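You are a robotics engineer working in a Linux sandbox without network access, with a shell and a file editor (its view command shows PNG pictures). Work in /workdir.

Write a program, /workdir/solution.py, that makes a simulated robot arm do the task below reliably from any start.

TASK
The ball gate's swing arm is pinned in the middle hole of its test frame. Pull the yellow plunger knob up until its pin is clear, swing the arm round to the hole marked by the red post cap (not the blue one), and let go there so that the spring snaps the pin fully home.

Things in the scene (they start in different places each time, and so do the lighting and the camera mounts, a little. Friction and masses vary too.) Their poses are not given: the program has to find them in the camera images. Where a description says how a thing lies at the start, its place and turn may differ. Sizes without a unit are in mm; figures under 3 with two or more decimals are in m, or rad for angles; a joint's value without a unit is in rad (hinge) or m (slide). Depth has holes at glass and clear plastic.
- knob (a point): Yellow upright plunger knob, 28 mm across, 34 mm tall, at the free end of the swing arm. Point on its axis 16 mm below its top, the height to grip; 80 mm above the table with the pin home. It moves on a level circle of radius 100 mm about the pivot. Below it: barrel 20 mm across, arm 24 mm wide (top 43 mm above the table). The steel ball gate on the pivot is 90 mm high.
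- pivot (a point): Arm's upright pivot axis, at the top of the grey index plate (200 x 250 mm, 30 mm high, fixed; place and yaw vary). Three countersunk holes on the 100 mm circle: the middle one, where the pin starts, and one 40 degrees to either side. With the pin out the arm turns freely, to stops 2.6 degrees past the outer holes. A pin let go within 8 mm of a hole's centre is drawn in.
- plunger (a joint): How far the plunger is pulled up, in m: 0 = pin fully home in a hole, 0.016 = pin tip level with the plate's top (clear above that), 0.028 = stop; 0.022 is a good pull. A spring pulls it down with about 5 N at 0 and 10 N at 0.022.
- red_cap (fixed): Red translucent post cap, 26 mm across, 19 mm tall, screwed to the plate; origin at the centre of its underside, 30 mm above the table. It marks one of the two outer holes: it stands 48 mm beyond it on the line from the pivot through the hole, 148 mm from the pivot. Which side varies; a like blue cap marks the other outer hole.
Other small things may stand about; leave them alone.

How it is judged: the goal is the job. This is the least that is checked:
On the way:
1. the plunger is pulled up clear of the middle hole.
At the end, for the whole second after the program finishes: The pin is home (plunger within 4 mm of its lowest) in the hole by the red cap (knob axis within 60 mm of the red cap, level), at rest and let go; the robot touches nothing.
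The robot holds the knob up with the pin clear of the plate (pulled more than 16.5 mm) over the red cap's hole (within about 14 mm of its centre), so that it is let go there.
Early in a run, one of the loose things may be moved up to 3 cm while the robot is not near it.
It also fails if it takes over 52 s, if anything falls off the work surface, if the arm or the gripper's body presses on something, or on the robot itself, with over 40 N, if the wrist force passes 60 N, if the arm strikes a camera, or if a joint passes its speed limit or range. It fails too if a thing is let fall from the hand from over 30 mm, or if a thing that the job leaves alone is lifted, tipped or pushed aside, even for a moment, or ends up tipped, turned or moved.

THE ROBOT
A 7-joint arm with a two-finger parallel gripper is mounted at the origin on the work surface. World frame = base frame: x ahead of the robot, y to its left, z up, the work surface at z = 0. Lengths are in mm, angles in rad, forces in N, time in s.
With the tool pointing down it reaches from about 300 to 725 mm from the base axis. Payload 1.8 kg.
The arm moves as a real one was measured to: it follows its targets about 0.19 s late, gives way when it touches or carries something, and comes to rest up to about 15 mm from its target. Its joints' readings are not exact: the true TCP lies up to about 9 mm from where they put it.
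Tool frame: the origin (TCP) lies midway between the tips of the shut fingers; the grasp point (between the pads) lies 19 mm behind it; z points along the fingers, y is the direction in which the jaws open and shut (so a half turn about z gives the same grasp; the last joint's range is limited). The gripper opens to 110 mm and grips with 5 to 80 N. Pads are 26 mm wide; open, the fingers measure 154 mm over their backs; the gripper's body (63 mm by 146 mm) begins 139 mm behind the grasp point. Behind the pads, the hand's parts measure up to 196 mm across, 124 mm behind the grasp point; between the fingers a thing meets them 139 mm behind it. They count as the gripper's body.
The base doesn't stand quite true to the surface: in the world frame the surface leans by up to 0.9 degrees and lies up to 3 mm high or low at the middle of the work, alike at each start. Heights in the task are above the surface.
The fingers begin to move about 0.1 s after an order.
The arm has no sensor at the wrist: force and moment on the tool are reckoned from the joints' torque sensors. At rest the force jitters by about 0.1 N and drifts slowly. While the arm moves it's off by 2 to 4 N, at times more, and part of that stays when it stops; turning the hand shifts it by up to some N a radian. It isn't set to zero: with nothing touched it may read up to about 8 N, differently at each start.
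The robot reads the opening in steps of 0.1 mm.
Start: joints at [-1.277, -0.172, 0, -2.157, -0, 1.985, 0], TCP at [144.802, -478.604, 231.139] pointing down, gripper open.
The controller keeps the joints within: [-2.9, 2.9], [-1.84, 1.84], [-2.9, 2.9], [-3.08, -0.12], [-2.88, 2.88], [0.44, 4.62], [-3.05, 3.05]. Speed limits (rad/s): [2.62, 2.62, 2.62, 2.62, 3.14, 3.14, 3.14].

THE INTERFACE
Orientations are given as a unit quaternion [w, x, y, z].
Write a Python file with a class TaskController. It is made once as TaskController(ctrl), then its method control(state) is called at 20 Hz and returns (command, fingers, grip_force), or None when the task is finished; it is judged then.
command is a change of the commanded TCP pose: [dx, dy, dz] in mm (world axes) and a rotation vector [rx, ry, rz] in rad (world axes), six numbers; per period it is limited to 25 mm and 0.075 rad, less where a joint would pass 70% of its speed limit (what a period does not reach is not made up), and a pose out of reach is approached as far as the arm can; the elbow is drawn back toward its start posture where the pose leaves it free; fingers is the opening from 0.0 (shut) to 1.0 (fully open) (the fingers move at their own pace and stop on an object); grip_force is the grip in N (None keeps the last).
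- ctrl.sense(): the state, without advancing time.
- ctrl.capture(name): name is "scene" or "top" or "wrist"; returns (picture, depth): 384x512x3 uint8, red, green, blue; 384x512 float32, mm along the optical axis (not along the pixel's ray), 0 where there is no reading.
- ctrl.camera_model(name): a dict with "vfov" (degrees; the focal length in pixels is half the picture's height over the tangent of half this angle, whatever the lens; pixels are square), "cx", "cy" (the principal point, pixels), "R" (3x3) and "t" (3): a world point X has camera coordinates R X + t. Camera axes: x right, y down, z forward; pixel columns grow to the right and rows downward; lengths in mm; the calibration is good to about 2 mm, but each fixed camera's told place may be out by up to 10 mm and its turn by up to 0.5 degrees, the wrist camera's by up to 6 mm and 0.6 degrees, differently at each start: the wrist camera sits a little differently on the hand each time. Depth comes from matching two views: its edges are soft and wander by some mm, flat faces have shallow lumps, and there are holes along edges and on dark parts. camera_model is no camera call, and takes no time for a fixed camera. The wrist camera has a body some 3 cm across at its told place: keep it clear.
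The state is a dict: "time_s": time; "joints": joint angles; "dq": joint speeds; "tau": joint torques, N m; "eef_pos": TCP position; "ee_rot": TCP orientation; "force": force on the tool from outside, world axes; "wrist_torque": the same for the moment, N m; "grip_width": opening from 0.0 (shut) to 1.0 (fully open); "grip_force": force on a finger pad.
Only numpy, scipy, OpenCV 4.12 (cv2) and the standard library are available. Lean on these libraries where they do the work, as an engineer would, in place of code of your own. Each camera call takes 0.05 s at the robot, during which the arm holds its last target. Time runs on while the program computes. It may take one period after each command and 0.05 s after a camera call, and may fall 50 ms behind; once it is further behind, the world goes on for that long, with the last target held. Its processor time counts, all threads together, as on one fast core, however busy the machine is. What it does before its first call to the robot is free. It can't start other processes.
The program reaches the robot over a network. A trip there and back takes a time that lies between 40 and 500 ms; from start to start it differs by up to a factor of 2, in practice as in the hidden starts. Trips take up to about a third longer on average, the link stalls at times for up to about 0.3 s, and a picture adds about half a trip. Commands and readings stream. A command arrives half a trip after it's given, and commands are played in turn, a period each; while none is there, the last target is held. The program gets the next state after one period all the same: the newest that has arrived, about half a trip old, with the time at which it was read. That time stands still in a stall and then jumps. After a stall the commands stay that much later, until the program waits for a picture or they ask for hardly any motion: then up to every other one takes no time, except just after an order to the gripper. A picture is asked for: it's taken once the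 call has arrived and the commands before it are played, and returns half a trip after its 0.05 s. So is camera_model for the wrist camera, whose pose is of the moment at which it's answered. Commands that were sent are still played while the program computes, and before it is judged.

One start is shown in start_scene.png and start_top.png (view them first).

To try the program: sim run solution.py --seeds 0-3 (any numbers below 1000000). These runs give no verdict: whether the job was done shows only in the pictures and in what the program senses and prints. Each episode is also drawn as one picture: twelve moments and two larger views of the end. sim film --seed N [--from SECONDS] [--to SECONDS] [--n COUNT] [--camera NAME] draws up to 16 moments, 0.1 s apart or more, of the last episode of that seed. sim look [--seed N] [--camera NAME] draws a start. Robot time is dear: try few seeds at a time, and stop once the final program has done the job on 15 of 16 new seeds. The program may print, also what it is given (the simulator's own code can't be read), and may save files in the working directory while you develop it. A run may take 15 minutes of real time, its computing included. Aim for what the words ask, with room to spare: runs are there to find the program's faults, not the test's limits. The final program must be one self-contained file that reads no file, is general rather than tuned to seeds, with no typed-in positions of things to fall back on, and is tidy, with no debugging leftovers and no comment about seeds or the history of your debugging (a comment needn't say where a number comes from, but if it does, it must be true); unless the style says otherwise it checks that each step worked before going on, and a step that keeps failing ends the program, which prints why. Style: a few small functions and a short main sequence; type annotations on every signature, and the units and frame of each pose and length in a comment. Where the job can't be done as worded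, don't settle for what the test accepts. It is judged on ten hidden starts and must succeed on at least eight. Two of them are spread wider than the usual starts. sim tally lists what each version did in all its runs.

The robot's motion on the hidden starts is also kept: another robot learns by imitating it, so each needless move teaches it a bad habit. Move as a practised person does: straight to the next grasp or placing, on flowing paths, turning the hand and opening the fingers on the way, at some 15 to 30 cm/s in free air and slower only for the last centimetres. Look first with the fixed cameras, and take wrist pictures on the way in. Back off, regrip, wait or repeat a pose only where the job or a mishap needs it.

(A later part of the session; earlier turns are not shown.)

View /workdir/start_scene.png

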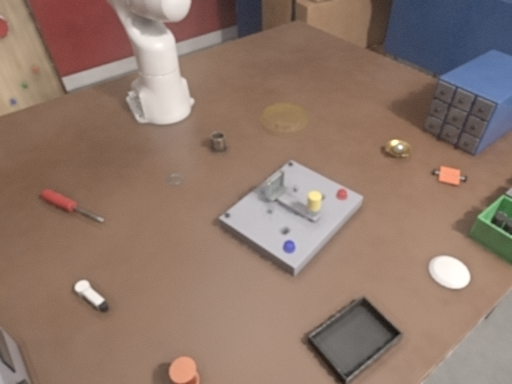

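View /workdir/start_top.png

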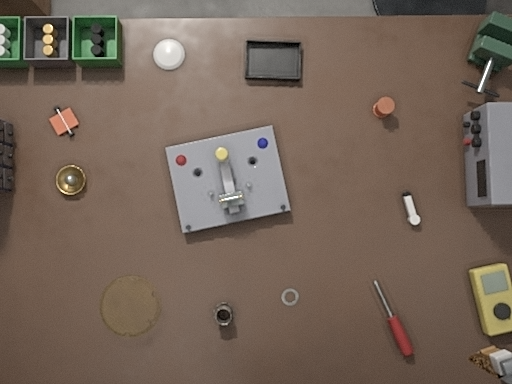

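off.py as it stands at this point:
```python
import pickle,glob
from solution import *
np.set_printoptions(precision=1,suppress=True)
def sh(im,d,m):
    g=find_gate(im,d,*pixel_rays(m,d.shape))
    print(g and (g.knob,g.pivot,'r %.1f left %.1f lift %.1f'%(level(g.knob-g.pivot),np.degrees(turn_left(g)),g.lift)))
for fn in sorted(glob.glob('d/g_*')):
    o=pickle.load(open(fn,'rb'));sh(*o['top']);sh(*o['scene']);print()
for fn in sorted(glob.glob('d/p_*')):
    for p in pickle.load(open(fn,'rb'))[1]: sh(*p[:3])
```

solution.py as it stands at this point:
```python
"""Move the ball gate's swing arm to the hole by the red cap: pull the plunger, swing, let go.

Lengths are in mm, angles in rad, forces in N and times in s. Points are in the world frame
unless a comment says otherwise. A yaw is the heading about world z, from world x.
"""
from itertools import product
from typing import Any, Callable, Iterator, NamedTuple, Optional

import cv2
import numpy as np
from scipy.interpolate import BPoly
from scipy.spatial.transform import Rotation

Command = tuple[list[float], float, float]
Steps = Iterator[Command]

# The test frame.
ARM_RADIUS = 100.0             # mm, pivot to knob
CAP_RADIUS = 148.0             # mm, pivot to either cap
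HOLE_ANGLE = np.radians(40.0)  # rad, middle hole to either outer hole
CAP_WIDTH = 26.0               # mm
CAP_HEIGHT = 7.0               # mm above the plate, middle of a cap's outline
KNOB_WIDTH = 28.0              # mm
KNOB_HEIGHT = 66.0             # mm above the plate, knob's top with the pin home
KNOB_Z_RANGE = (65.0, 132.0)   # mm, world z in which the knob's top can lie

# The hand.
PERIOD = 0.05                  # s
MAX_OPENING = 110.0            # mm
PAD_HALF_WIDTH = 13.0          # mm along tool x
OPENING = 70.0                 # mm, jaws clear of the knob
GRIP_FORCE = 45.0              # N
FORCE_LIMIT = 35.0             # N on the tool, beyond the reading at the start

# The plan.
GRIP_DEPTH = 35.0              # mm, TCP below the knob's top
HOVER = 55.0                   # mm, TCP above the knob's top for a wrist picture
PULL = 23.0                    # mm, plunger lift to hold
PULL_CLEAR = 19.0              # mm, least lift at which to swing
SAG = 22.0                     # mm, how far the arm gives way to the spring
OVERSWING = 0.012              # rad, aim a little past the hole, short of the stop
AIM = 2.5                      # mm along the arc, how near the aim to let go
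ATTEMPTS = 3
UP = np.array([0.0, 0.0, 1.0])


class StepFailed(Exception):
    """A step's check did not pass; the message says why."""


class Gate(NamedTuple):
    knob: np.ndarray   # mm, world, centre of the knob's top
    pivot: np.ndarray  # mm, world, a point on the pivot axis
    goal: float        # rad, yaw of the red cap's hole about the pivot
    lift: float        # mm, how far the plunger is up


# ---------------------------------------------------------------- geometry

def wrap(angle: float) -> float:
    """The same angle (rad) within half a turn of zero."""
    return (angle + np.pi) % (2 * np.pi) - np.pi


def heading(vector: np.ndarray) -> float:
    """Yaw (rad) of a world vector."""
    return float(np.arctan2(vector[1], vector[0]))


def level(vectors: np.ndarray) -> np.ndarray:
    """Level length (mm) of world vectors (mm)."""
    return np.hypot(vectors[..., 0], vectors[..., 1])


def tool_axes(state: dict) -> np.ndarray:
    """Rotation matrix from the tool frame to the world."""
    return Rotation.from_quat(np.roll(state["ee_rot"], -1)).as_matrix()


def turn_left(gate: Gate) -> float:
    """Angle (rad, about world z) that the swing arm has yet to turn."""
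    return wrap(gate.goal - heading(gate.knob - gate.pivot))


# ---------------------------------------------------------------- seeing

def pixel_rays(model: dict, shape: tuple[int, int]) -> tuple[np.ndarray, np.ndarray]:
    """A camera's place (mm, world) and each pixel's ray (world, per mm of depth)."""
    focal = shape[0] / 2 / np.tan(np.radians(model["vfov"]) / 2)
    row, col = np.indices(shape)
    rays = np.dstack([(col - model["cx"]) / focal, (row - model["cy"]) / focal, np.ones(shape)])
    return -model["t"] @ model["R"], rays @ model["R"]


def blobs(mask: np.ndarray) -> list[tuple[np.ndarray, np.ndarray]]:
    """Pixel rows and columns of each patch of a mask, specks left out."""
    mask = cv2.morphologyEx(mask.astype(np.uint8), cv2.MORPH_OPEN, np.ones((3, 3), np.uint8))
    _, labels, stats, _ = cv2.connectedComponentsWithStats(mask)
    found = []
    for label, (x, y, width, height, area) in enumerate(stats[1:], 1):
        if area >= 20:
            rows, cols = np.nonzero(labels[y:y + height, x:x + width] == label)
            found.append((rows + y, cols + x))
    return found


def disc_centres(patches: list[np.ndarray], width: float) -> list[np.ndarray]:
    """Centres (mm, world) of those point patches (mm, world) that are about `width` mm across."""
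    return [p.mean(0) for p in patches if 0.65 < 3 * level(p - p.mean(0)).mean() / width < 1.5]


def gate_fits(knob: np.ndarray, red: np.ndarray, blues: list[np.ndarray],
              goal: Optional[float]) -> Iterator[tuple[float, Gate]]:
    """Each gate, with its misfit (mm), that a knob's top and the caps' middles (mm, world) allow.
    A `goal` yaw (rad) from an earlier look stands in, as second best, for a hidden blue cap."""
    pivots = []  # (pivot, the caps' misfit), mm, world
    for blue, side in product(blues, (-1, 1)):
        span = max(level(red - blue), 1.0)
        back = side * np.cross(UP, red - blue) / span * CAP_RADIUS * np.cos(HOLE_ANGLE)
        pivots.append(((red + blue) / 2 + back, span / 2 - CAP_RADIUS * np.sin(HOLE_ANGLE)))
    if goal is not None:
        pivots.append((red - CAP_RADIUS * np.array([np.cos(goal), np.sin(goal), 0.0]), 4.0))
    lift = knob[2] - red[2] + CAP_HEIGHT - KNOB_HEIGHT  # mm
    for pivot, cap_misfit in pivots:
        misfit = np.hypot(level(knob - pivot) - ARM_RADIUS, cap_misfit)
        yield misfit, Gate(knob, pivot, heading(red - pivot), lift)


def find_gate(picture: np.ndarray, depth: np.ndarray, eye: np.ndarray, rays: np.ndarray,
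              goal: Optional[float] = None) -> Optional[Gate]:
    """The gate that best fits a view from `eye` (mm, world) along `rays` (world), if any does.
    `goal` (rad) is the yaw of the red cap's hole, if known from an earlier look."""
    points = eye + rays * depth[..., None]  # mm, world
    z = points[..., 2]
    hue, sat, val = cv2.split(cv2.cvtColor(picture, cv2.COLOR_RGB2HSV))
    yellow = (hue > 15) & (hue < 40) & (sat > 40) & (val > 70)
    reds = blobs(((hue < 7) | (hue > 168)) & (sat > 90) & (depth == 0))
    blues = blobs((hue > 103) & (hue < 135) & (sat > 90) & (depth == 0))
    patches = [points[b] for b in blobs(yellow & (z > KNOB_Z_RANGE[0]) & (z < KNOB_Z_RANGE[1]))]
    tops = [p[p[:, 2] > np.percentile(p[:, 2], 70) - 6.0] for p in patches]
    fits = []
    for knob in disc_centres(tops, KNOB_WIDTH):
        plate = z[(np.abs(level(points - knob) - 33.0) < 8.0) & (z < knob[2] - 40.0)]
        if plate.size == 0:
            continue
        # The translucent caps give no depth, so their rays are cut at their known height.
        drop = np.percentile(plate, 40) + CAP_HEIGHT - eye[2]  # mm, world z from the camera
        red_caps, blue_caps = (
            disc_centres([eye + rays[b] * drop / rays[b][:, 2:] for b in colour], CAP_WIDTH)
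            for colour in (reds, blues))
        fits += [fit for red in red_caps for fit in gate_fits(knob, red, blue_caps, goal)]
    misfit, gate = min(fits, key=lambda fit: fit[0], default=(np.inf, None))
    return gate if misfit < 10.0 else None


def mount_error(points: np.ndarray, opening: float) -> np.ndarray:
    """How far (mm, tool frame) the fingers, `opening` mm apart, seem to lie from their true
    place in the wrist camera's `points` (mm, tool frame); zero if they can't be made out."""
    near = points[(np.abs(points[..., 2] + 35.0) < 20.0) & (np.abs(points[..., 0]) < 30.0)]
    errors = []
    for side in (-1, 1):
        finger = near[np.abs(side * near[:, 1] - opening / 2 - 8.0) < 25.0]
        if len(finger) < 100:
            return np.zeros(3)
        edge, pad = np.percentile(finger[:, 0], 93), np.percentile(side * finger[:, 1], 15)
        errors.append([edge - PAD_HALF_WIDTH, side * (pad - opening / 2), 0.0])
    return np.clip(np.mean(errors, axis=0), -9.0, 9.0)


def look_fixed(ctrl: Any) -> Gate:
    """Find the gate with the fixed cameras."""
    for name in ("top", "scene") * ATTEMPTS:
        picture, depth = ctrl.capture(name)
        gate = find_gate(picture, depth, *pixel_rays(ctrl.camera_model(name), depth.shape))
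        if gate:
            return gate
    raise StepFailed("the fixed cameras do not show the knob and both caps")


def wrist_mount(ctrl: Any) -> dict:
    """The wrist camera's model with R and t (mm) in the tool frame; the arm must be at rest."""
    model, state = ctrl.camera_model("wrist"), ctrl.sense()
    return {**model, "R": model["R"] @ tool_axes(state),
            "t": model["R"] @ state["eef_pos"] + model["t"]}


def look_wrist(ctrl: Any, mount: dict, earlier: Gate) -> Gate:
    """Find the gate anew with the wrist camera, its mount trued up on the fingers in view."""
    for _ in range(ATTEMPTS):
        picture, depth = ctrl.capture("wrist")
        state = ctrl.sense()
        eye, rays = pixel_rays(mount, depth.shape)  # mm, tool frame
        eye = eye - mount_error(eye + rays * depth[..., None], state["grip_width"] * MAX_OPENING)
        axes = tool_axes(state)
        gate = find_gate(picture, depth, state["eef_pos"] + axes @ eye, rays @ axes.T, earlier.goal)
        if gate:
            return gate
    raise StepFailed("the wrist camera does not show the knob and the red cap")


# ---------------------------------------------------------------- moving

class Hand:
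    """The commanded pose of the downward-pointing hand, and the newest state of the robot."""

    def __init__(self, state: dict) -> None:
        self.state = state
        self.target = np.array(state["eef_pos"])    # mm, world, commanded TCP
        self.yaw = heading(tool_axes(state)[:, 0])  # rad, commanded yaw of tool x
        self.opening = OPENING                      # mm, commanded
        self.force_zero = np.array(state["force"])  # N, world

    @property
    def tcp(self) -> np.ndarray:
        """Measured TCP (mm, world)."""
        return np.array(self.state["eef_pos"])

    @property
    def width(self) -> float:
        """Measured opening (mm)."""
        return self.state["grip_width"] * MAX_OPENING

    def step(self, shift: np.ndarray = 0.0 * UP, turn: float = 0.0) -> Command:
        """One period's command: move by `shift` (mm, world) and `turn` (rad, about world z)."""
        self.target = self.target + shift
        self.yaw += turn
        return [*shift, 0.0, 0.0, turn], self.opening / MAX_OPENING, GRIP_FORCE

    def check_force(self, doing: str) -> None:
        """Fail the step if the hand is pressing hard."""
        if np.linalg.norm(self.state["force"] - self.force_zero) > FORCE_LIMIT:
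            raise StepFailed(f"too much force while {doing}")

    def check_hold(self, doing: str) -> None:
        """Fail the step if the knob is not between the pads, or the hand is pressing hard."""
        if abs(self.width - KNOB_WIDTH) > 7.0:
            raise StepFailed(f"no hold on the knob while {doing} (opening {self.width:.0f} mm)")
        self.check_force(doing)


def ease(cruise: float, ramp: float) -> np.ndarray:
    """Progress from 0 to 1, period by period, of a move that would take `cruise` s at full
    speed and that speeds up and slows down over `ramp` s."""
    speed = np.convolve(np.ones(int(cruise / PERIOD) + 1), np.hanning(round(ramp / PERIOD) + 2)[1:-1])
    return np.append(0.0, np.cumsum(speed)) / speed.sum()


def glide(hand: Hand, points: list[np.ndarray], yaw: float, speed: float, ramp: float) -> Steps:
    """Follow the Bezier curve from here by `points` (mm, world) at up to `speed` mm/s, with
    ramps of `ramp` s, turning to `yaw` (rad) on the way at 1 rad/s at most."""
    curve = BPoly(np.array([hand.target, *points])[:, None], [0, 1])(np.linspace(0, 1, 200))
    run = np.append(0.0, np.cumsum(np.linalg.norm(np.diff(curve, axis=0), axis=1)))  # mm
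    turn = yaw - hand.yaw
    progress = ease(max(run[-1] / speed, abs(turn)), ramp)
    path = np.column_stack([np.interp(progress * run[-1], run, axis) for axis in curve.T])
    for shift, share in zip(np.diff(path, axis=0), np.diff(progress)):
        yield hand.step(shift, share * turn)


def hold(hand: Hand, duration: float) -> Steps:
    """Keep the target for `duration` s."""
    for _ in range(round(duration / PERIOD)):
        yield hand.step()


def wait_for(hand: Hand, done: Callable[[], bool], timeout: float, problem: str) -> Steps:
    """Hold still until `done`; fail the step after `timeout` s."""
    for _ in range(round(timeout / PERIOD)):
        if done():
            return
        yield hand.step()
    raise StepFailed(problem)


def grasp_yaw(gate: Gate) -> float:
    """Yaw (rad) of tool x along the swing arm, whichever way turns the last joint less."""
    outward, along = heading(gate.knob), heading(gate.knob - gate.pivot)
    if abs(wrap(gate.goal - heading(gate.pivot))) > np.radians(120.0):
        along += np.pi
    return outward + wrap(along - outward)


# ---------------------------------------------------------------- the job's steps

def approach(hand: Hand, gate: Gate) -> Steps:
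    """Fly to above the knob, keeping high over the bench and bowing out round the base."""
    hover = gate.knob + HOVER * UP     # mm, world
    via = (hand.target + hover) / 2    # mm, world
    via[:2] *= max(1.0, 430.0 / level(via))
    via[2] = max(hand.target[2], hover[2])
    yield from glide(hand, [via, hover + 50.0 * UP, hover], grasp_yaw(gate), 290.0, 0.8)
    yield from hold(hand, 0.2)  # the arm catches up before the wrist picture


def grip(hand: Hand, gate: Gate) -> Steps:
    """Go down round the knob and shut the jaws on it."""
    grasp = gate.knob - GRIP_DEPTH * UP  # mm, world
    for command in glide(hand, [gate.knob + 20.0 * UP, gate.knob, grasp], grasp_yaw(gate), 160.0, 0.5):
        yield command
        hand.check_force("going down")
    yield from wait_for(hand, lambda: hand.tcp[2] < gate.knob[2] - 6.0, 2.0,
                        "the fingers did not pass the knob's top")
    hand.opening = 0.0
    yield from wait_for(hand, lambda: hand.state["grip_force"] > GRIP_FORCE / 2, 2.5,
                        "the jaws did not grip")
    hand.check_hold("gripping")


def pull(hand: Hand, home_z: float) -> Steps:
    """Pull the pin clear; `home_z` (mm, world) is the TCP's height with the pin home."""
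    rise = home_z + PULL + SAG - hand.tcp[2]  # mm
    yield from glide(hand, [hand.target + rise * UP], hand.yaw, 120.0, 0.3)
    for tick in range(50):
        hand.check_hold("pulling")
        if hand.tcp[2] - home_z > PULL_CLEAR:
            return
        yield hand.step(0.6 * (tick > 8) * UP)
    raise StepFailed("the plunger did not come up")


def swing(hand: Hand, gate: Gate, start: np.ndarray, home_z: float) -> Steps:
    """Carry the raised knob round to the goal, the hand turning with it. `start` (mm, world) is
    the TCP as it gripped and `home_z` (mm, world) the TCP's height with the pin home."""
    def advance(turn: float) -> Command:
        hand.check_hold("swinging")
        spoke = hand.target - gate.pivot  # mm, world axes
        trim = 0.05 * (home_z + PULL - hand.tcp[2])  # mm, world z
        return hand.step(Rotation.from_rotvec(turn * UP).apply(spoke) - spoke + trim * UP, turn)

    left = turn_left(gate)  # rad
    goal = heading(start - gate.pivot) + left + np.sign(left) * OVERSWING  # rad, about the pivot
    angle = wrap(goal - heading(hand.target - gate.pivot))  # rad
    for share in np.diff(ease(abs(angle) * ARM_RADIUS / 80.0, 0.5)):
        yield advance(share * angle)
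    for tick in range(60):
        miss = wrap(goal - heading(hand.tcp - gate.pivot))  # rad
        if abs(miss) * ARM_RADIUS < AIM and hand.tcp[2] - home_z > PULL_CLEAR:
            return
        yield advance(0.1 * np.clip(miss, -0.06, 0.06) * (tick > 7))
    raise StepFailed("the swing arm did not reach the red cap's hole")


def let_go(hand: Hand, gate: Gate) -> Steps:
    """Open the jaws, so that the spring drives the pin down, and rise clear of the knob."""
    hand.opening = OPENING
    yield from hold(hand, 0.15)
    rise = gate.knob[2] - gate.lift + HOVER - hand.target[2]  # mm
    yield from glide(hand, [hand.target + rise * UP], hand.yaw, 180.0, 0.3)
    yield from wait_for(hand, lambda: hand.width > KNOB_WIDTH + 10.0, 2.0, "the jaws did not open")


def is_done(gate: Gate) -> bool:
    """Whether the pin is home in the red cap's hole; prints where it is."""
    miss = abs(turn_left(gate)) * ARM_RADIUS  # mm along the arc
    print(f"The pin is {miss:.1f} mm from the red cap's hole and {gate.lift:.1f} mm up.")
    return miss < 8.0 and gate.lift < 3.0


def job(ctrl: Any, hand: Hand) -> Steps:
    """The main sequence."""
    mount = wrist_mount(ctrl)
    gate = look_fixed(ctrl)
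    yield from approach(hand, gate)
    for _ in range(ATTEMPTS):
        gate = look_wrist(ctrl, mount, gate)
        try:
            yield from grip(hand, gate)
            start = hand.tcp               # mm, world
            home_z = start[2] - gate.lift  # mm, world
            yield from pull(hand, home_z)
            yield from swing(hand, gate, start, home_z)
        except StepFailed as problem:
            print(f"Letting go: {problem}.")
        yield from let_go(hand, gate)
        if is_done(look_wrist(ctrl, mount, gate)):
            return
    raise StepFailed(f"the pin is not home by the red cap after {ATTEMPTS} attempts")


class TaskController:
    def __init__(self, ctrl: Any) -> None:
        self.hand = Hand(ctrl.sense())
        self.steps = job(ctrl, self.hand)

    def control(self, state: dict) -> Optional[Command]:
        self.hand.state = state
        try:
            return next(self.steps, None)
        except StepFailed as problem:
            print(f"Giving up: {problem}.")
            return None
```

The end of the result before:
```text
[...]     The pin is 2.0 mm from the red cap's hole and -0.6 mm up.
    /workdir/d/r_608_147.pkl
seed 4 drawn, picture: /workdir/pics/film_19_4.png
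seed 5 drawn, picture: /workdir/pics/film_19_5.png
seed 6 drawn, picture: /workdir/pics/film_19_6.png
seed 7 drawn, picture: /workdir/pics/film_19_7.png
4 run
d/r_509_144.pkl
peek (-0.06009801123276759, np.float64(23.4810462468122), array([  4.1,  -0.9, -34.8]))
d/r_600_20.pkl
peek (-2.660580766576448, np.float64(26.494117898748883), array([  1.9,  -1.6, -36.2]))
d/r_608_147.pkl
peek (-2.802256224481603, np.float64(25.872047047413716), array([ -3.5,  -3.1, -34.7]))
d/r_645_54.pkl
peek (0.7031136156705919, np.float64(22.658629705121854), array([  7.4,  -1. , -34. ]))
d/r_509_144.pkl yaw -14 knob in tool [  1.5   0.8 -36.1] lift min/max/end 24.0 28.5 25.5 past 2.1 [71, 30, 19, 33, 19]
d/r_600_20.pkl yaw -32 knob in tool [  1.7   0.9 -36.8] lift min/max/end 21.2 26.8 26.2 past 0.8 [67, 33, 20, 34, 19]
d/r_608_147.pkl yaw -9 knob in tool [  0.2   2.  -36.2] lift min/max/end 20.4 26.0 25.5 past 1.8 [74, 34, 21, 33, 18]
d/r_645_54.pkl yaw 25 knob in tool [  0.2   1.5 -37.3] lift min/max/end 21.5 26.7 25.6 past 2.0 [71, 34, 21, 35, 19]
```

```bash
cd /workdir; python3 - <<'E'
s=open('solution.py').read()
a='"the jaws did not open")\n'
s=s.replace(a,a+"    yield from hold(hand, LAG)\n")
s=s.replace("hold(hand, 0.2)  # the arm catches up before the wrist picture","hold(hand, LAG)")
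s=s.replace("MAX_OPENING = 110.0","LAG = 0.2                      # s, for the arm to catch up before a wrist picture\nMAX_OPENING = 110.0")
open('solution.py','w').write(s)
E
cat > off2.py <<'E'
import pickle,glob
from solution import *
V=[]
for fn in sorted(glob.glob('d/g_*')):
    im,d,m=pickle.load(open(fn,'rb'))['top'];V.append((im,d,*pixel_rays(m,d.shape)))
for fn in sorted(glob.glob('d/r_*')): V+=pickle.load(open(fn,'rb'))[2]
for gain in ([.55]*3,[1.25]*3,[1.1,1,.85],[.9,1,1.12],[1,.93,1],[1,1.08,1]):
    o=[]
    for v in V:
        g0=find_gate(*v);g=find_gate(np.clip(v[0]*np.array(gain),0,255).astype('u1'),*v[1:])
        o.append('%.1f/%.1f'%(np.linalg.norm(g.knob-g0.knob),100*abs(wrap(g.goal-g0.goal))) if g else 'X')
    print(gain,*o)
E
python3 off2.py; python3 off.py | head -18
```

```text
[0.55, 0.55, 0.55] 0.0/0.0 0.0/0.0 0.0/0.0 0.0/0.0 0.0/0.0 0.3/0.0 0.2/0.0 0.7/0.0 0.5/0.0 0.0/0.0 0.3/0.0 0.3/0.0 0.0/0.0 0.2/0.0 0.1/0.0 0.0/0.0 0.7/0.0 0.5/0.0
[1.25, 1.25, 1.25] 0.2/0.0 0.0/0.0 0.1/0.0 0.9/0.0 0.3/0.0 0.0/0.0 1.5/0.0 0.1/0.0 0.3/0.0 0.0/0.0 0.2/0.0 0.2/0.0 0.0/0.0 0.0/0.0 0.1/0.0 0.0/0.1 0.3/0.0 0.4/0.0
[1.1, 1, 0.85] 0.3/0.3 0.0/0.4 0.0/0.5 0.0/0.3 0.0/0.1 0.0/0.4 0.2/0.1 0.0/0.0 0.0/0.0 0.2/0.3 0.0/0.0 0.0/0.0 0.0/0.1 0.0/0.1 X 0.0/0.2 0.0/0.2 X
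[0.9, 1, 1.12] X X 2.1/0.1 X 0.7/0.0 X X 1.3/0.0 0.4/0.0 X 0.9/2.3 0.5/0.0 0.4/0.4 0.3/0.0 0.5/0.0 0.5/0.6 0.9/0.1 0.8/0.0
[1, 0.93, 1] 0.0/0.0 X 1.7/0.0 0.4/0.2 X X X 1.2/0.1 0.8/0.0 X 0.6/0.1 0.5/0.0 0.0/0.3 0.0/0.0 0.1/0.0 0.4/0.1 0.4/0.0 0.2/0.0
[1, 1.08, 1] 0.3/0.0 0.0/0.0 0.0/0.0 0.0/0.0 0.0/0.1 0.0/0.0 0.0/0.0 0.0/0.0 0.0/0.0 0.0/0.0 0.0/0.0 0.0/0.0 0.0/0.1 0.0/0.0 0.0/0.0 0.0/0.0 0.0/0.0 0.1/0.0
(array([543.6,   1.4,  99.4]), array([457.3,  52.7,  42.2]), 'r 100.4 left -39.5 lift -1.8')
None

(array([531.8, -75.2, 100.6]), array([434. , -49.8,  42. ]), 'r 101.0 left 40.7 lift -0.4')
(array([534.6, -69.7,  88. ]), array([433.4, -44.2,  31.5]), 'r 104.4 left 41.4 lift -2.5')

(array([676.7,  13. ,  97.1]), array([576.2,  39.6,  41.4]), 'r 104.0 left 41.1 lift -3.3')
(array([665.7,  12.4,  93.5]), array([564.8,  40.6,  37. ]), 'r 104.8 left 43.5 lift -2.5')

(array([500.8, 223.5,  92. ]), array([417.7, 162.2,  36.5]), 'r 103.3 left 40.4 lift -3.5')
None

(array([512.9, 142.3,  93.3]), array([416.1, 169.5,  36.9]), 'r 100.6 left 41.2 lift -2.6')
(array([517.5, 136.2,  97.1]), array([415.1, 161.6,  42.1]), 'r 105.5 left 41.3 lift -4.0')

(array([603.7,  20.3,  86.3]), array([516.6,  74.4,  31. ]), 'r 102.4 left -40.5 lift -3.7')
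(array([602.9,  14.9,  97. ]), array([515.5,  70.4,  43.6]), 'r 103.6 left -39.1 lift -5.7')
```

```bash
cd /workdir; python3 - <<'E'
s=open('solution.py').read()
s=s.replace("cv2.split(cv2.cvtColor(picture, cv2.COLOR_RGB2HSV))","cv2.split(balanced_hsv(picture, z))")
s=s.replace("def blobs(",'''def balanced_hsv(picture: np.ndarray, z: np.ndarray) -> np.ndarray:
    """The picture in HSV, white-balanced on the grey plate; `z` (mm, world) is per pixel."""
    plate = picture[(z > PLATE_Z_RANGE[0]) & (z < PLATE_Z_RANGE[1])]
    if len(plate):
        grey = np.median(plate, axis=0) + 1.0
        picture = cv2.transform(picture, np.diag(np.clip(grey.mean() / grey, 0.8, 1.25)))
    return cv2.cvtColor(picture, cv2.COLOR_RGB2HSV)


def blobs(''')
s=s.replace("\n# The hand.","PLATE_Z_RANGE = (18.0, 48.0)   # mm, world z in which the plate's top can seem to lie\n\n# The hand.").replace("top can lie","top can seem to lie")
open('solution.py','w').write(s)
E
python3 off2.py; python3 off.py | grep -c None; sim run solution.py --seeds 100-107
```

```text
[0.55, 0.55, 0.55] 0.2/0.1 0.0/0.0 0.0/0.0 0.0/0.1 0.0/0.0 0.3/0.0 0.3/0.0 0.6/0.0 1.8/0.0 0.0/0.0 0.3/0.0 0.4/0.0 0.0/0.0 0.2/0.0 X 0.0/0.0 0.7/0.0 X
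[1.25, 1.25, 1.25] X X 1.1/0.0 0.7/0.1 0.7/0.0 0.0/0.0 X 0.1/0.0 0.4/0.0 0.0/0.1 0.1/0.0 0.2/0.0 0.0/0.0 0.0/0.0 X 0.0/0.0 0.2/0.0 X
4
seed 100: ran (10.99 s)
  peaks (forces smoothed over 0.04 s; joint_speed as a share of its limit): {'wrist_N': 11.35, 'joint_speed': 0.24}
  printed:
    The pin is 0.3 mm from the red cap's hole and -0.4 mm up.
seed 101: ran (12.6 s)
  peaks (forces smoothed over 0.04 s; joint_speed as a share of its limit): {'wrist_N': 10.61, 'joint_speed': 0.25}
  printed:
    The pin is 0.8 mm from the red cap's hole and -0.4 mm up.
seed 102: ran (11.73 s)
  peaks (forces smoothed over 0.04 s; joint_speed as a share of its limit): {'wrist_N': 11.32, 'joint_speed': 0.22}
  printed:
    The pin is 0.8 mm from the red cap's hole and -0.5 mm up.
seed 103: ran (11.64 s)
  peaks (forces smoothed over 0.04 s; joint_speed as a share of its limit): {'wrist_N': 11.41, 'joint_speed': 0.21}
  printed:
    The pin is 0.2 mm from the red cap's hole and -0.5 mm up.
seed 104: ran (11.29 s)
  peaks (forces smoothed over 0.04 s; joint_speed as a share of its limit): {'wrist_N': 10.92, 'joint_speed': 0.2}
  printed:
    The pin is 0.0 mm from the red cap's hole and -0.9 mm up.
seed 105: ran (11.82 s)
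  peaks (forces smoothed over 0.04 s; joint_speed as a share of its limit): {'wrist_N': 10.94, 'joint_speed': 0.27}
  printed:
    The pin is 0.9 mm from the red cap's hole and -0.8 mm up.
seed 106: ran (10.68 s)
  peaks (forces smoothed over 0.04 s; joint_speed as a share of its limit): {'wrist_N': 10.38, 'joint_speed': 0.19}
  printed:
    The pin is 0.4 mm from the red cap's hole and -0.8 mm up.
seed 107: ran (10.7 s)
  peaks (forces smoothed over 0.04 s; joint_speed as a share of its limit): {'wrist_N': 10.44, 'joint_speed': 0.2}
  printed:
    The pin is 1.4 mm from the red cap's hole and -0.6 mm up.
seed 100 drawn, picture: /workdir/pics/film_27_100.png
seed 101 drawn, picture: /workdir/pics/film_27_101.png
seed 102 drawn, picture: /workdir/pics/film_27_102.png
seed 103 drawn, picture: /workdir/pics/film_27_103.png
seed 104 drawn, picture: /workdir/pics/film_27_104.png
seed 105 drawn, picture: /workdir/pics/film_27_105.png
seed 106 drawn, picture: /workdir/pics/film_27_106.png
seed 107 drawn, picture: /workdir/pics/film_27_107.png
8 run
Traceback (most recent call last):
  File "/workdir/off2.py", line 11, in <module>
    o.append('%.1f/%.1f'%(np.linalg.norm(g.knob-g0.knob),100*abs(wrap(g.goal-g0.goal))) if g else 'X')
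                                                ^^^^^^^
AttributeError: 'NoneType' object has no attribute 'knob'
```

```bash
cd /workdir; cat > off3.py <<'E'
exec(open('off2.py').read().split('for gain')[0])
np.set_printoptions(precision=1,suppress=True)
ims=[]
for i,(im,d,eye,rays,*_) in enumerate(V):
    P=eye+rays*d[...,None];z=P[...,2];band=(z>65)&(z<132)
    pl=np.median(im[(z>18)&(z<48)],axis=0)
    H=balanced_hsv(im,z);o=[]
    for b in blobs(band):
        p=P[b];k=p[:,2]>np.percentile(p[:,2],70)-6;p=p[k];w=3*level(p-p.mean(0)).mean()
        if 15<w<45:o.append((round(float(w),1),p.mean(0),np.median(im[b][k],axis=0),np.median(H[b][k],axis=0)))
    g=find_gate(*V[i]);print(i,pl,g and g.knob,*[str(x) for y in o for x in y])
    if i in(14,17):
        h,s,v=cv2.split(H);m=np.dstack([(h>103)&(h<135)&(s>90)&(d==0),(h>15)&(h<40)&(s>40)&(v>70)&band,((h<7)|(h>168))&(s>90)&(d==0)]).astype('u1')*255
        ims.append(np.hstack([im[...,::-1],m,np.dstack([band]*3).astype('u1')*255]))
cv2.imwrite('a.png',np.vstack(ims))
E
python3 off3.py
```

View /workdir/a.png

```text
0 [155. 155. 133.] [543.3   1.1  99.9] 30.2 [ 900.7 -605.4   77.7] [75. 97. 84.] [90. 60. 93.] 20.2 [543.4   1.5  99.2] [217. 204. 141.] [ 23.  63. 207.] 38.4 [459.5  53.7  83.3] [174.5 169.  161.5] [123.   29.5 179.5]
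1 [145. 141. 119.] [531.8 -75.1 101. ] 29.0 [ 902.9 -609.3   82.5] [ 85.  110.   94.5] [ 93.   67.  107.5] 19.2 [531.8 -75.2 100.6] [216. 190. 134.] [ 19.  62. 201.] 32.1 [435.  -49.6  84.3] [152.  143.5 141.5] [122.   42.  160.5]
2 [153. 150. 133.] [675.9  12.8  97.7] 25.1 [ 858.7 -570.7   77.6] [ 82.5 102.   88. ] [84. 52. 99.] 25.0 [863.  468.3  68.4] [93. 92. 87.] [103.  27.  95.] 22.4 [676.7  13.   97.1] [218. 196. 137.] [ 21.   69.5 207. ] 28.4 [576.4  35.6  82.7] [135. 130. 126.] [125.  25. 138.]
3 [151. 151. 152.] [500.8 223.5  92. ] 23.8 [500.8 223.5  92. ] [225. 214. 149.] [ 26.  85. 225.] 34.5 [418.3 166.   78.4] [150. 146. 139.] [ 17.   4. 150.]
4 [149. 148. 138.] [512.9 142.3  93.3] 20.7 [512.9 142.3  93.3] [228. 205. 146.] [ 21.  79. 222.] 39.6 [415.4 168.9  80. ] [178. 170. 173.] [133.  21. 182.]
5 [131. 132. 131.] [603.7  20.3  86.3] 15.9 [ 838.7 -596.5   67.1] [ 98.  124.  107.5] [ 72.  52. 123.] 19.9 [603.7  20.3  86.3] [181.5 161.  112.5] [ 21.   98.  181.5] 26.2 [520.3  77.3  73.9] [132. 127. 129.] [150.  13. 132.]
6 [149. 148. 138.] [510.1 144.3  94.2] 21.0 [509.4 144.9  93.4] [229. 206. 149.] [ 21.  76. 223.] 38.6 [415.9 170.9  80.9] [175. 167. 169.] [134.  21. 181.]
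7 [144. 145. 150.] [520.7 139.8 100.5] 26.6 [520.7 139.8 100.5] [185. 167. 119.] [ 22.  99. 188.] 40.0 [424.3 165.2  90.5] [129.5 125.  127. ] [ 17.   10.  131.5]
8 [124. 104.  92.] [516.9 210.3 115.4] 26.2 [514.6 211.2 115.1] [164. 149. 103.] [ 39.  57. 153.] 40.6 [425.2 167.1 103.8] [118. 114. 117.] [106.  67. 135.]
9 [131. 132. 131.] [600.9  20.1  87.7] 30.8 [ 835.4 -597.4   67.8] [ 98. 124. 107.] [ 72.  52. 123.] 18.8 [ 814.7 -630.2   67.7] [ 95. 121. 104.] [ 71.  51. 120.] 19.9 [600.7  20.1  87.6] [183. 163. 113.] [ 21.  98. 183.] 27.7 [520.6  74.6  75. ] [115. 109. 114.] [154.  13. 115.]
10 [132. 136. 138.] [613.9  11.6  96. ] 26.0 [613.9  11.6  96. ] [177. 161. 112.] [ 21. 100. 181.] 39.4 [530.1  64.8  86.7] [107. 104. 105.] [165.  13. 110.]
11 [133. 137. 138.] [557.9 -32.  108.8] 25.7 [557.9 -32.  108.7] [204. 188. 131.] [ 22.  97. 209.] 39.6 [528.2  63.7  99.8] [97. 94. 95.] [162.  15.  99.]
12 [149. 150. 143.] [608.5 147.   93.2] 34.3 [ 854.5 -578.6   74.1] [ 90. 113. 100.] [ 78.  47. 111.] 19.0 [608.5 147.   93.2] [223. 204. 142.] [ 22.  85. 221.] 32.7 [569.  505.9  88.3] [62.5 55.5 53. ] [ 4.5 29.5 61.5] 37.3 [512.3 164.5  79.8] [192. 182. 172.] [129.   9. 190.]
13 [127. 132. 133.] [623.7 143.7 105.6] 27.0 [623.7 143.7 105.6] [190. 179. 122.] [ 22.  98. 195.] 39.6 [525.3 159.8  95.6] [117. 118. 114.] [ 15.   9. 120.]
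14 [109.  92.  80.] None
15 [131. 130. 122.] [645.1  54.   94.6] 36.2 [ 904.4 -605.9   80.2] [ 85. 109.  94.] [ 78.  57. 107.] 19.7 [645.1  54.   94.6] [215. 196. 133.] [ 23.  86. 210.] 34.4 [554.7  14.2  79. ] [141.5 133.  131. ] [146.  16. 139.]
16 [139. 143. 146.] [655.7  49.1 107. ] 26.1 [655.7  49.1 107. ] [188. 176. 121.] [ 23.  98. 193.] 42.8 [565.    8.   97.8] [152.  143.  143.5] [ 14.  12. 156.]
17 [117.  99.  88.] None
```

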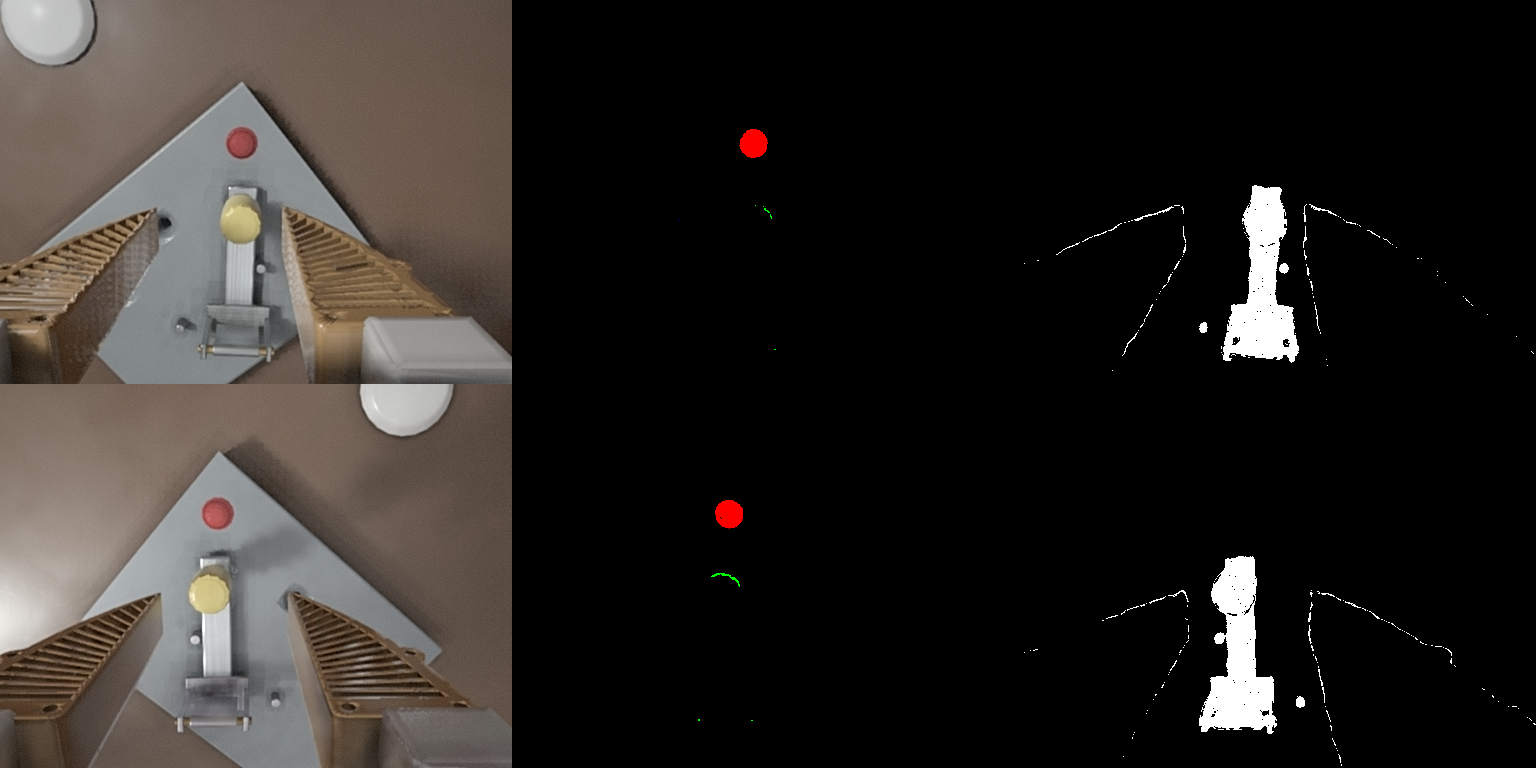

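```bash
cd /workdir; python3 - <<'E'
import re
s=open('solution.py').read()
def R(a,b):
    global s
    assert a in s,a
    s=s.replace(a,b)
s=s[:s.index("def balanced_hsv")]+s[s.index("def blobs("):]
R("balanced_hsv(picture, z)","cv2.cvtColor(picture, cv2.COLOR_RGB2HSV)")
s=re.sub(r"PLATE_Z_RANGE.*\n","",s)
R('''that are about `width` mm across."""''','''that are about `width` mm across.
    The lower limit is loose, as soft edges make a far disc look small."""''')
R("0.65 < 3","0.45 < 3")
R("(hue > 15) & (hue < 40) & (sat > 40) & (val > 70)","(hue > 11) & (hue < 42) & (sat > 42) & (val > 60)")
open('solution.py','w').write(s)
E
python3 off2.py; python3 off.py | grep -c None; awk 'length>100' solution.py
```

```text
[0.55, 0.55, 0.55] 0.0/0.0 0.0/0.0 0.0/0.0 0.0/0.0 0.0/0.0 0.0/0.0 0.0/0.0 0.2/0.0 0.1/0.0 0.2/0.0 0.0/0.0 0.0/0.0 0.0/0.0 0.0/0.0 0.0/0.0 0.0/0.0 0.2/0.0 0.1/0.0
[1.25, 1.25, 1.25] 0.3/0.0 0.0/0.0 0.1/0.0 0.9/0.0 0.3/0.0 0.0/0.0 1.7/0.0 0.1/0.0 0.3/0.0 0.0/0.0 0.2/0.0 0.2/0.0 0.0/0.0 0.0/0.0 0.1/0.0 0.0/0.1 0.3/0.0 0.4/0.0
[1.1, 1, 0.85] 0.3/0.3 0.0/0.4 0.0/0.5 0.0/0.3 0.0/0.1 0.0/0.4 0.2/0.1 0.1/0.0 0.0/0.0 0.2/0.3 0.0/0.0 0.0/0.0 0.0/0.1 0.0/0.1 X 0.0/0.2 0.0/0.2 X
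[0.9, 1, 1.12] 0.8/0.7 0.8/0.0 2.1/0.1 2.2/0.2 1.4/0.0 1.6/0.2 3.1/0.2 1.4/0.0 0.5/0.0 1.1/0.2 0.9/2.3 0.6/0.0 0.8/0.4 0.3/0.0 0.5/0.0 0.9/0.6 1.0/0.1 0.8/0.0
[1, 0.93, 1] 0.0/0.0 0.0/0.0 0.1/0.0 0.0/0.2 0.0/0.4 0.3/0.2 0.5/0.4 0.1/0.1 0.1/0.0 0.2/0.1 0.0/0.1 0.0/0.0 0.0/0.3 0.0/0.0 0.0/0.0 0.0/0.1 0.0/0.0 0.0/0.0
[1, 1.08, 1] 0.3/0.0 0.0/0.0 0.0/0.0 0.0/0.0 0.0/0.1 0.0/0.0 0.0/0.0 0.1/0.0 0.0/0.0 0.0/0.0 0.0/0.0 0.0/0.0 0.0/0.1 0.0/0.0 0.0/0.0 0.0/0.0 0.0/0.0 0.1/0.0
2
    speed = np.convolve(np.ones(int(cruise / PERIOD) + 1), np.hanning(round(ramp / PERIOD) + 2)[1:-1])
    for command in glide(hand, [gate.knob + 20.0 * UP, gate.knob, grasp], grasp_yaw(gate), 160.0, 0.5):
```

```bash
cd /workdir; python3 - <<'E'
s=open('solution.py').read()
def R(a,b):
    global s
    assert a in s,a
    s=s.replace(a,b)
R("    speed = np.convolve(np.ones(int(cruise / PERIOD) + 1), np.hanning(round(ramp / PERIOD) + 2)[1:-1])","    window = np.hanning(round(ramp / PERIOD) + 2)[1:-1]\n    speed = np.convolve(np.ones(int(cruise / PERIOD) + 1), window)")
R("    for command in glide(hand, [gate.knob + 20.0 * UP, gate.knob, grasp], grasp_yaw(gate),","    yaw = hand.yaw + wrap(2 * (grasp_yaw(gate) - hand.yaw)) / 2  # rad, the nearer equal grasp\n    for command in glide(hand, [gate.knob + 20.0 * UP, gate.knob, grasp], yaw,")
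open('solution.py','w').write(s)
E
sim run solution.py --seeds 200-207 | grep -v -e drawn -e printed
```

```text
seed 200: ran (11.34 s)
  peaks (forces smoothed over 0.04 s; joint_speed as a share of its limit): {'wrist_N': 11.18, 'joint_speed': 0.25}
    The pin is 0.4 mm from the red cap's hole and -0.8 mm up.
seed 201: ran (11.79 s)
  peaks (forces smoothed over 0.04 s; joint_speed as a share of its limit): {'wrist_N': 10.49, 'joint_speed': 0.23}
    The pin is 0.6 mm from the red cap's hole and -0.5 mm up.
seed 202: ran (11.44 s)
  peaks (forces smoothed over 0.04 s; joint_speed as a share of its limit): {'wrist_N': 10.23, 'joint_speed': 0.2}
    The pin is 0.9 mm from the red cap's hole and -0.7 mm up.
seed 203: ran (11.12 s)
  peaks (forces smoothed over 0.04 s; joint_speed as a share of its limit): {'wrist_N': 11.28, 'joint_speed': 0.23}
    The pin is 1.0 mm from the red cap's hole and -0.4 mm up.
seed 204: ran (11.67 s)
  peaks (forces smoothed over 0.04 s; joint_speed as a share of its limit): {'wrist_N': 10.74, 'joint_speed': 0.23}
    The pin is 1.6 mm from the red cap's hole and -0.7 mm up.
seed 205: ran (11.39 s)
  peaks (forces smoothed over 0.04 s; joint_speed as a share of its limit): {'wrist_N': 10.86, 'joint_speed': 0.25}
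    The pin is 1.6 mm from the red cap's hole and -0.4 mm up.
seed 206: ran (11.5 s)
  peaks (forces smoothed over 0.04 s; joint_speed as a share of its limit): {'wrist_N': 10.25, 'joint_speed': 0.24}
    The pin is 1.5 mm from the red cap's hole and -0.3 mm up.
seed 207: ran (12.25 s)
  peaks (forces smoothed over 0.04 s; joint_speed as a share of its limit): {'wrist_N': 11.22, 'joint_speed': 0.22}
    The pin is 1.1 mm from the red cap's hole and -0.9 mm up.
8 run
```

```bash
cd /workdir; sim run solution.py --seeds 208-215 | grep -v -e printed; sim tally; sim film --seed 207 --from 5 --to 12.2 --n 16 --camera scene | tee f.txt; cp $(grep -o '/workdir/[^ ]*png' f.txt) a.png; cp pics/*_213.png b.png
```

View /workdir/a.png

View /workdir/b.png

```text
seed 208: ran (11.91 s)
  peaks (forces smoothed over 0.04 s; joint_speed as a share of its limit): {'wrist_N': 11.11, 'joint_speed': 0.28}
    The pin is 0.0 mm from the red cap's hole and -1.0 mm up.
seed 209: ran (10.97 s)
  peaks (forces smoothed over 0.04 s; joint_speed as a share of its limit): {'wrist_N': 10.67, 'joint_speed': 0.24}
    The pin is 0.4 mm from the red cap's hole and -0.6 mm up.
seed 210: ran (12.04 s)
  peaks (forces smoothed over 0.04 s; joint_speed as a share of its limit): {'wrist_N': 10.91, 'joint_speed': 0.24}
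    The pin is 0.2 mm from the red cap's hole and -1.1 mm up.
seed 211: ran (12.1 s)
  peaks (forces smoothed over 0.04 s; joint_speed as a share of its limit): {'wrist_N': 10.89, 'joint_speed': 0.23}
    The pin is 0.0 mm from the red cap's hole and -0.8 mm up.
seed 212: ran (12.08 s)
  peaks (forces smoothed over 0.04 s; joint_speed as a share of its limit): {'wrist_N': 10.79, 'joint_speed': 0.25}
    The pin is 0.4 mm from the red cap's hole and -0.7 mm up.
seed 213: ran (11.82 s)
  peaks (forces smoothed over 0.04 s; joint_speed as a share of its limit): {'wrist_N': 10.57, 'joint_speed': 0.21}
    The pin is 0.7 mm from the red cap's hole and -0.5 mm up.
seed 214: ran (10.77 s)
  peaks (forces smoothed over 0.04 s; joint_speed as a share of its limit): {'wrist_N': 10.44, 'joint_speed': 0.23}
    The pin is 0.3 mm from the red cap's hole and -0.3 mm up.
seed 215: ran (12.16 s)
  peaks (forces smoothed over 0.04 s; joint_speed as a share of its limit): {'wrist_N': 11.23, 'joint_speed': 0.21}
    The pin is 0.8 mm from the red cap's hole and -0.4 mm up.
seed 208 drawn, picture: /workdir/pics/film_43_208.png
seed 209 drawn, picture: /workdir/pics/film_43_209.png
seed 210 drawn, picture: /workdir/pics/film_43_210.png
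seed 211 drawn, picture: /workdir/pics/film_43_211.png
seed 212 drawn, picture: /workdir/pics/film_43_212.png
seed 213 drawn, picture: /workdir/pics/film_43_213.png
seed 214 drawn, picture: /workdir/pics/film_43_214.png
seed 215 drawn, picture: /workdir/pics/film_43_215.png
8 run
version 1, grab.py: 6 runs, on seeds 0-5; peak wrist force 0 N, highest fall 0 mm, largest shift of a thing to be left alone 0 mm
version 2, probe.py: 3 runs, on seeds 0-2; peak wrist force 1 N, highest fall 0 mm, largest shift of a thing to be left alone 0 mm
version 3, dev.py: 3 runs, on seeds 0-2; peak wrist force 10 N, highest fall 0 mm, largest shift of a thing to be left alone 0 mm
version 4, dev.py: 3 runs, on seeds 1-3; peak wrist force 14 N, highest fall 0 mm, largest shift of a thing to be left alone 0 mm
version 5, dev.py: 4 runs, on seeds 4-7; peak wrist force 11 N, highest fall 0 mm, largest shift of a thing to be left alone 0 mm
version 6, solution.py: 8 runs, on seeds 100-107; peak wrist force 11 N, highest fall 0 mm, largest shift of a thing to be left alone 0 mm
version 7, solution.py as it stands: 16 runs, on seeds 200-215; peak wrist force 11 N, highest fall 0 mm, largest shift of a thing to be left alone 0 mm
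picture: /workdir/pics/part_0_207.png
```

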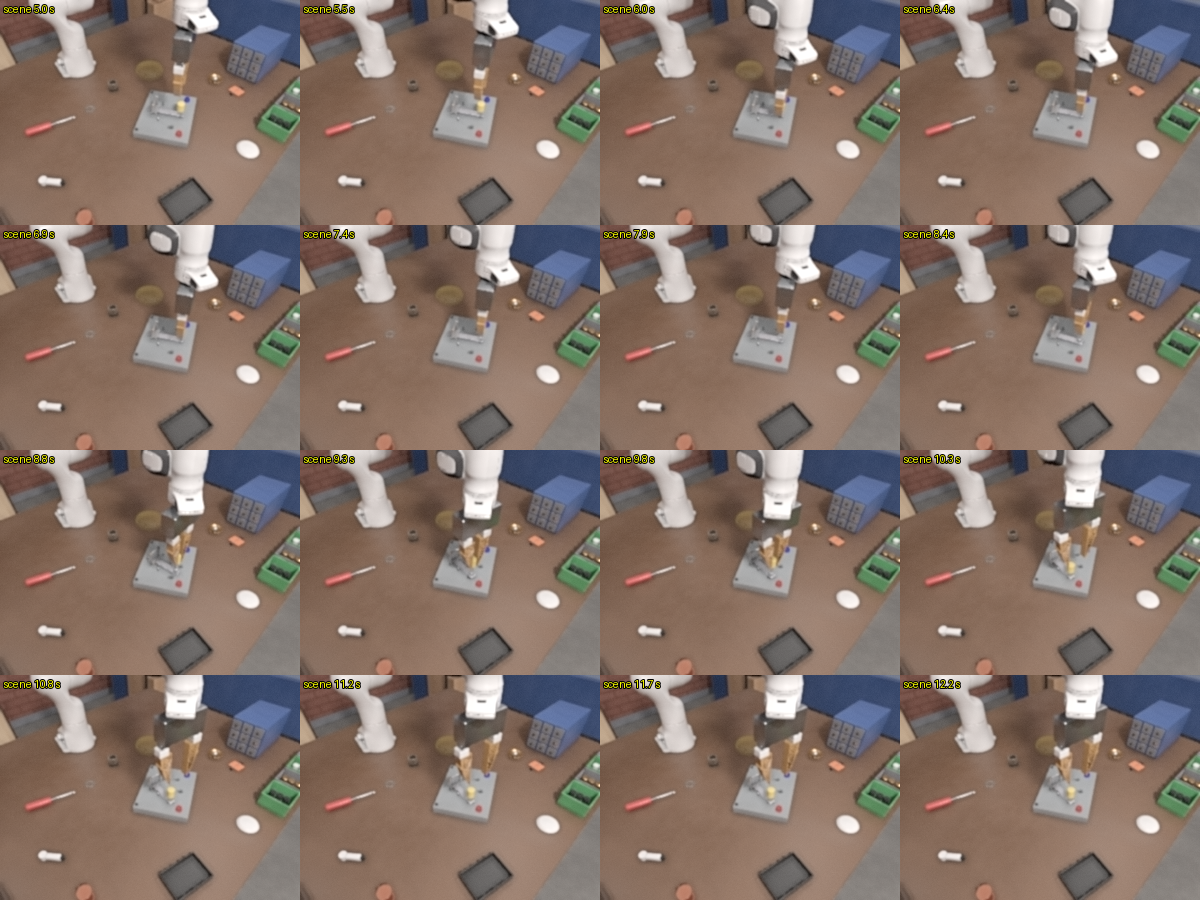

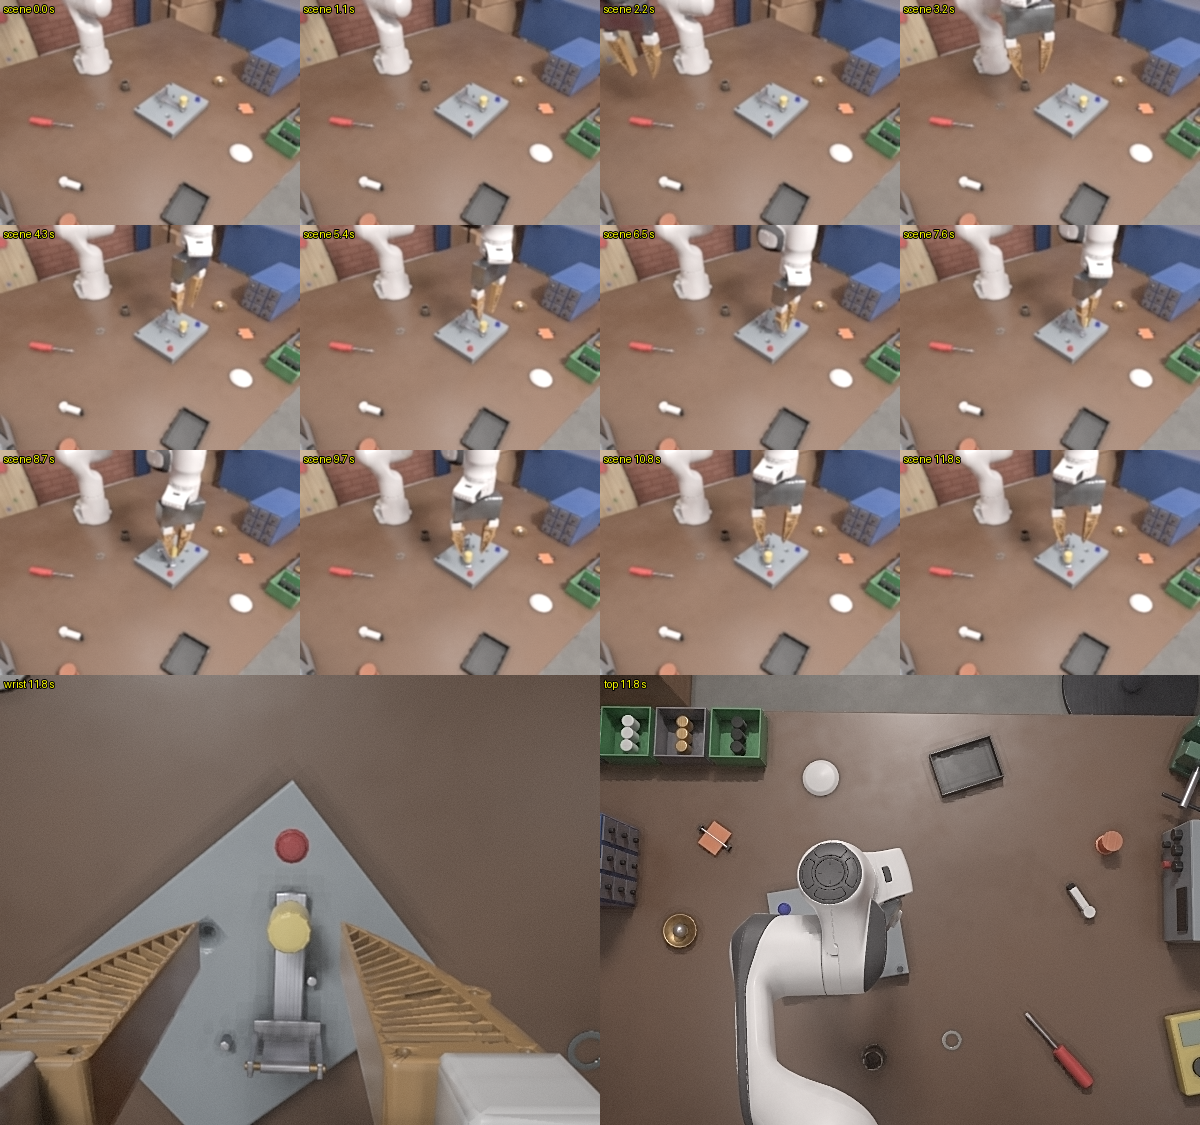

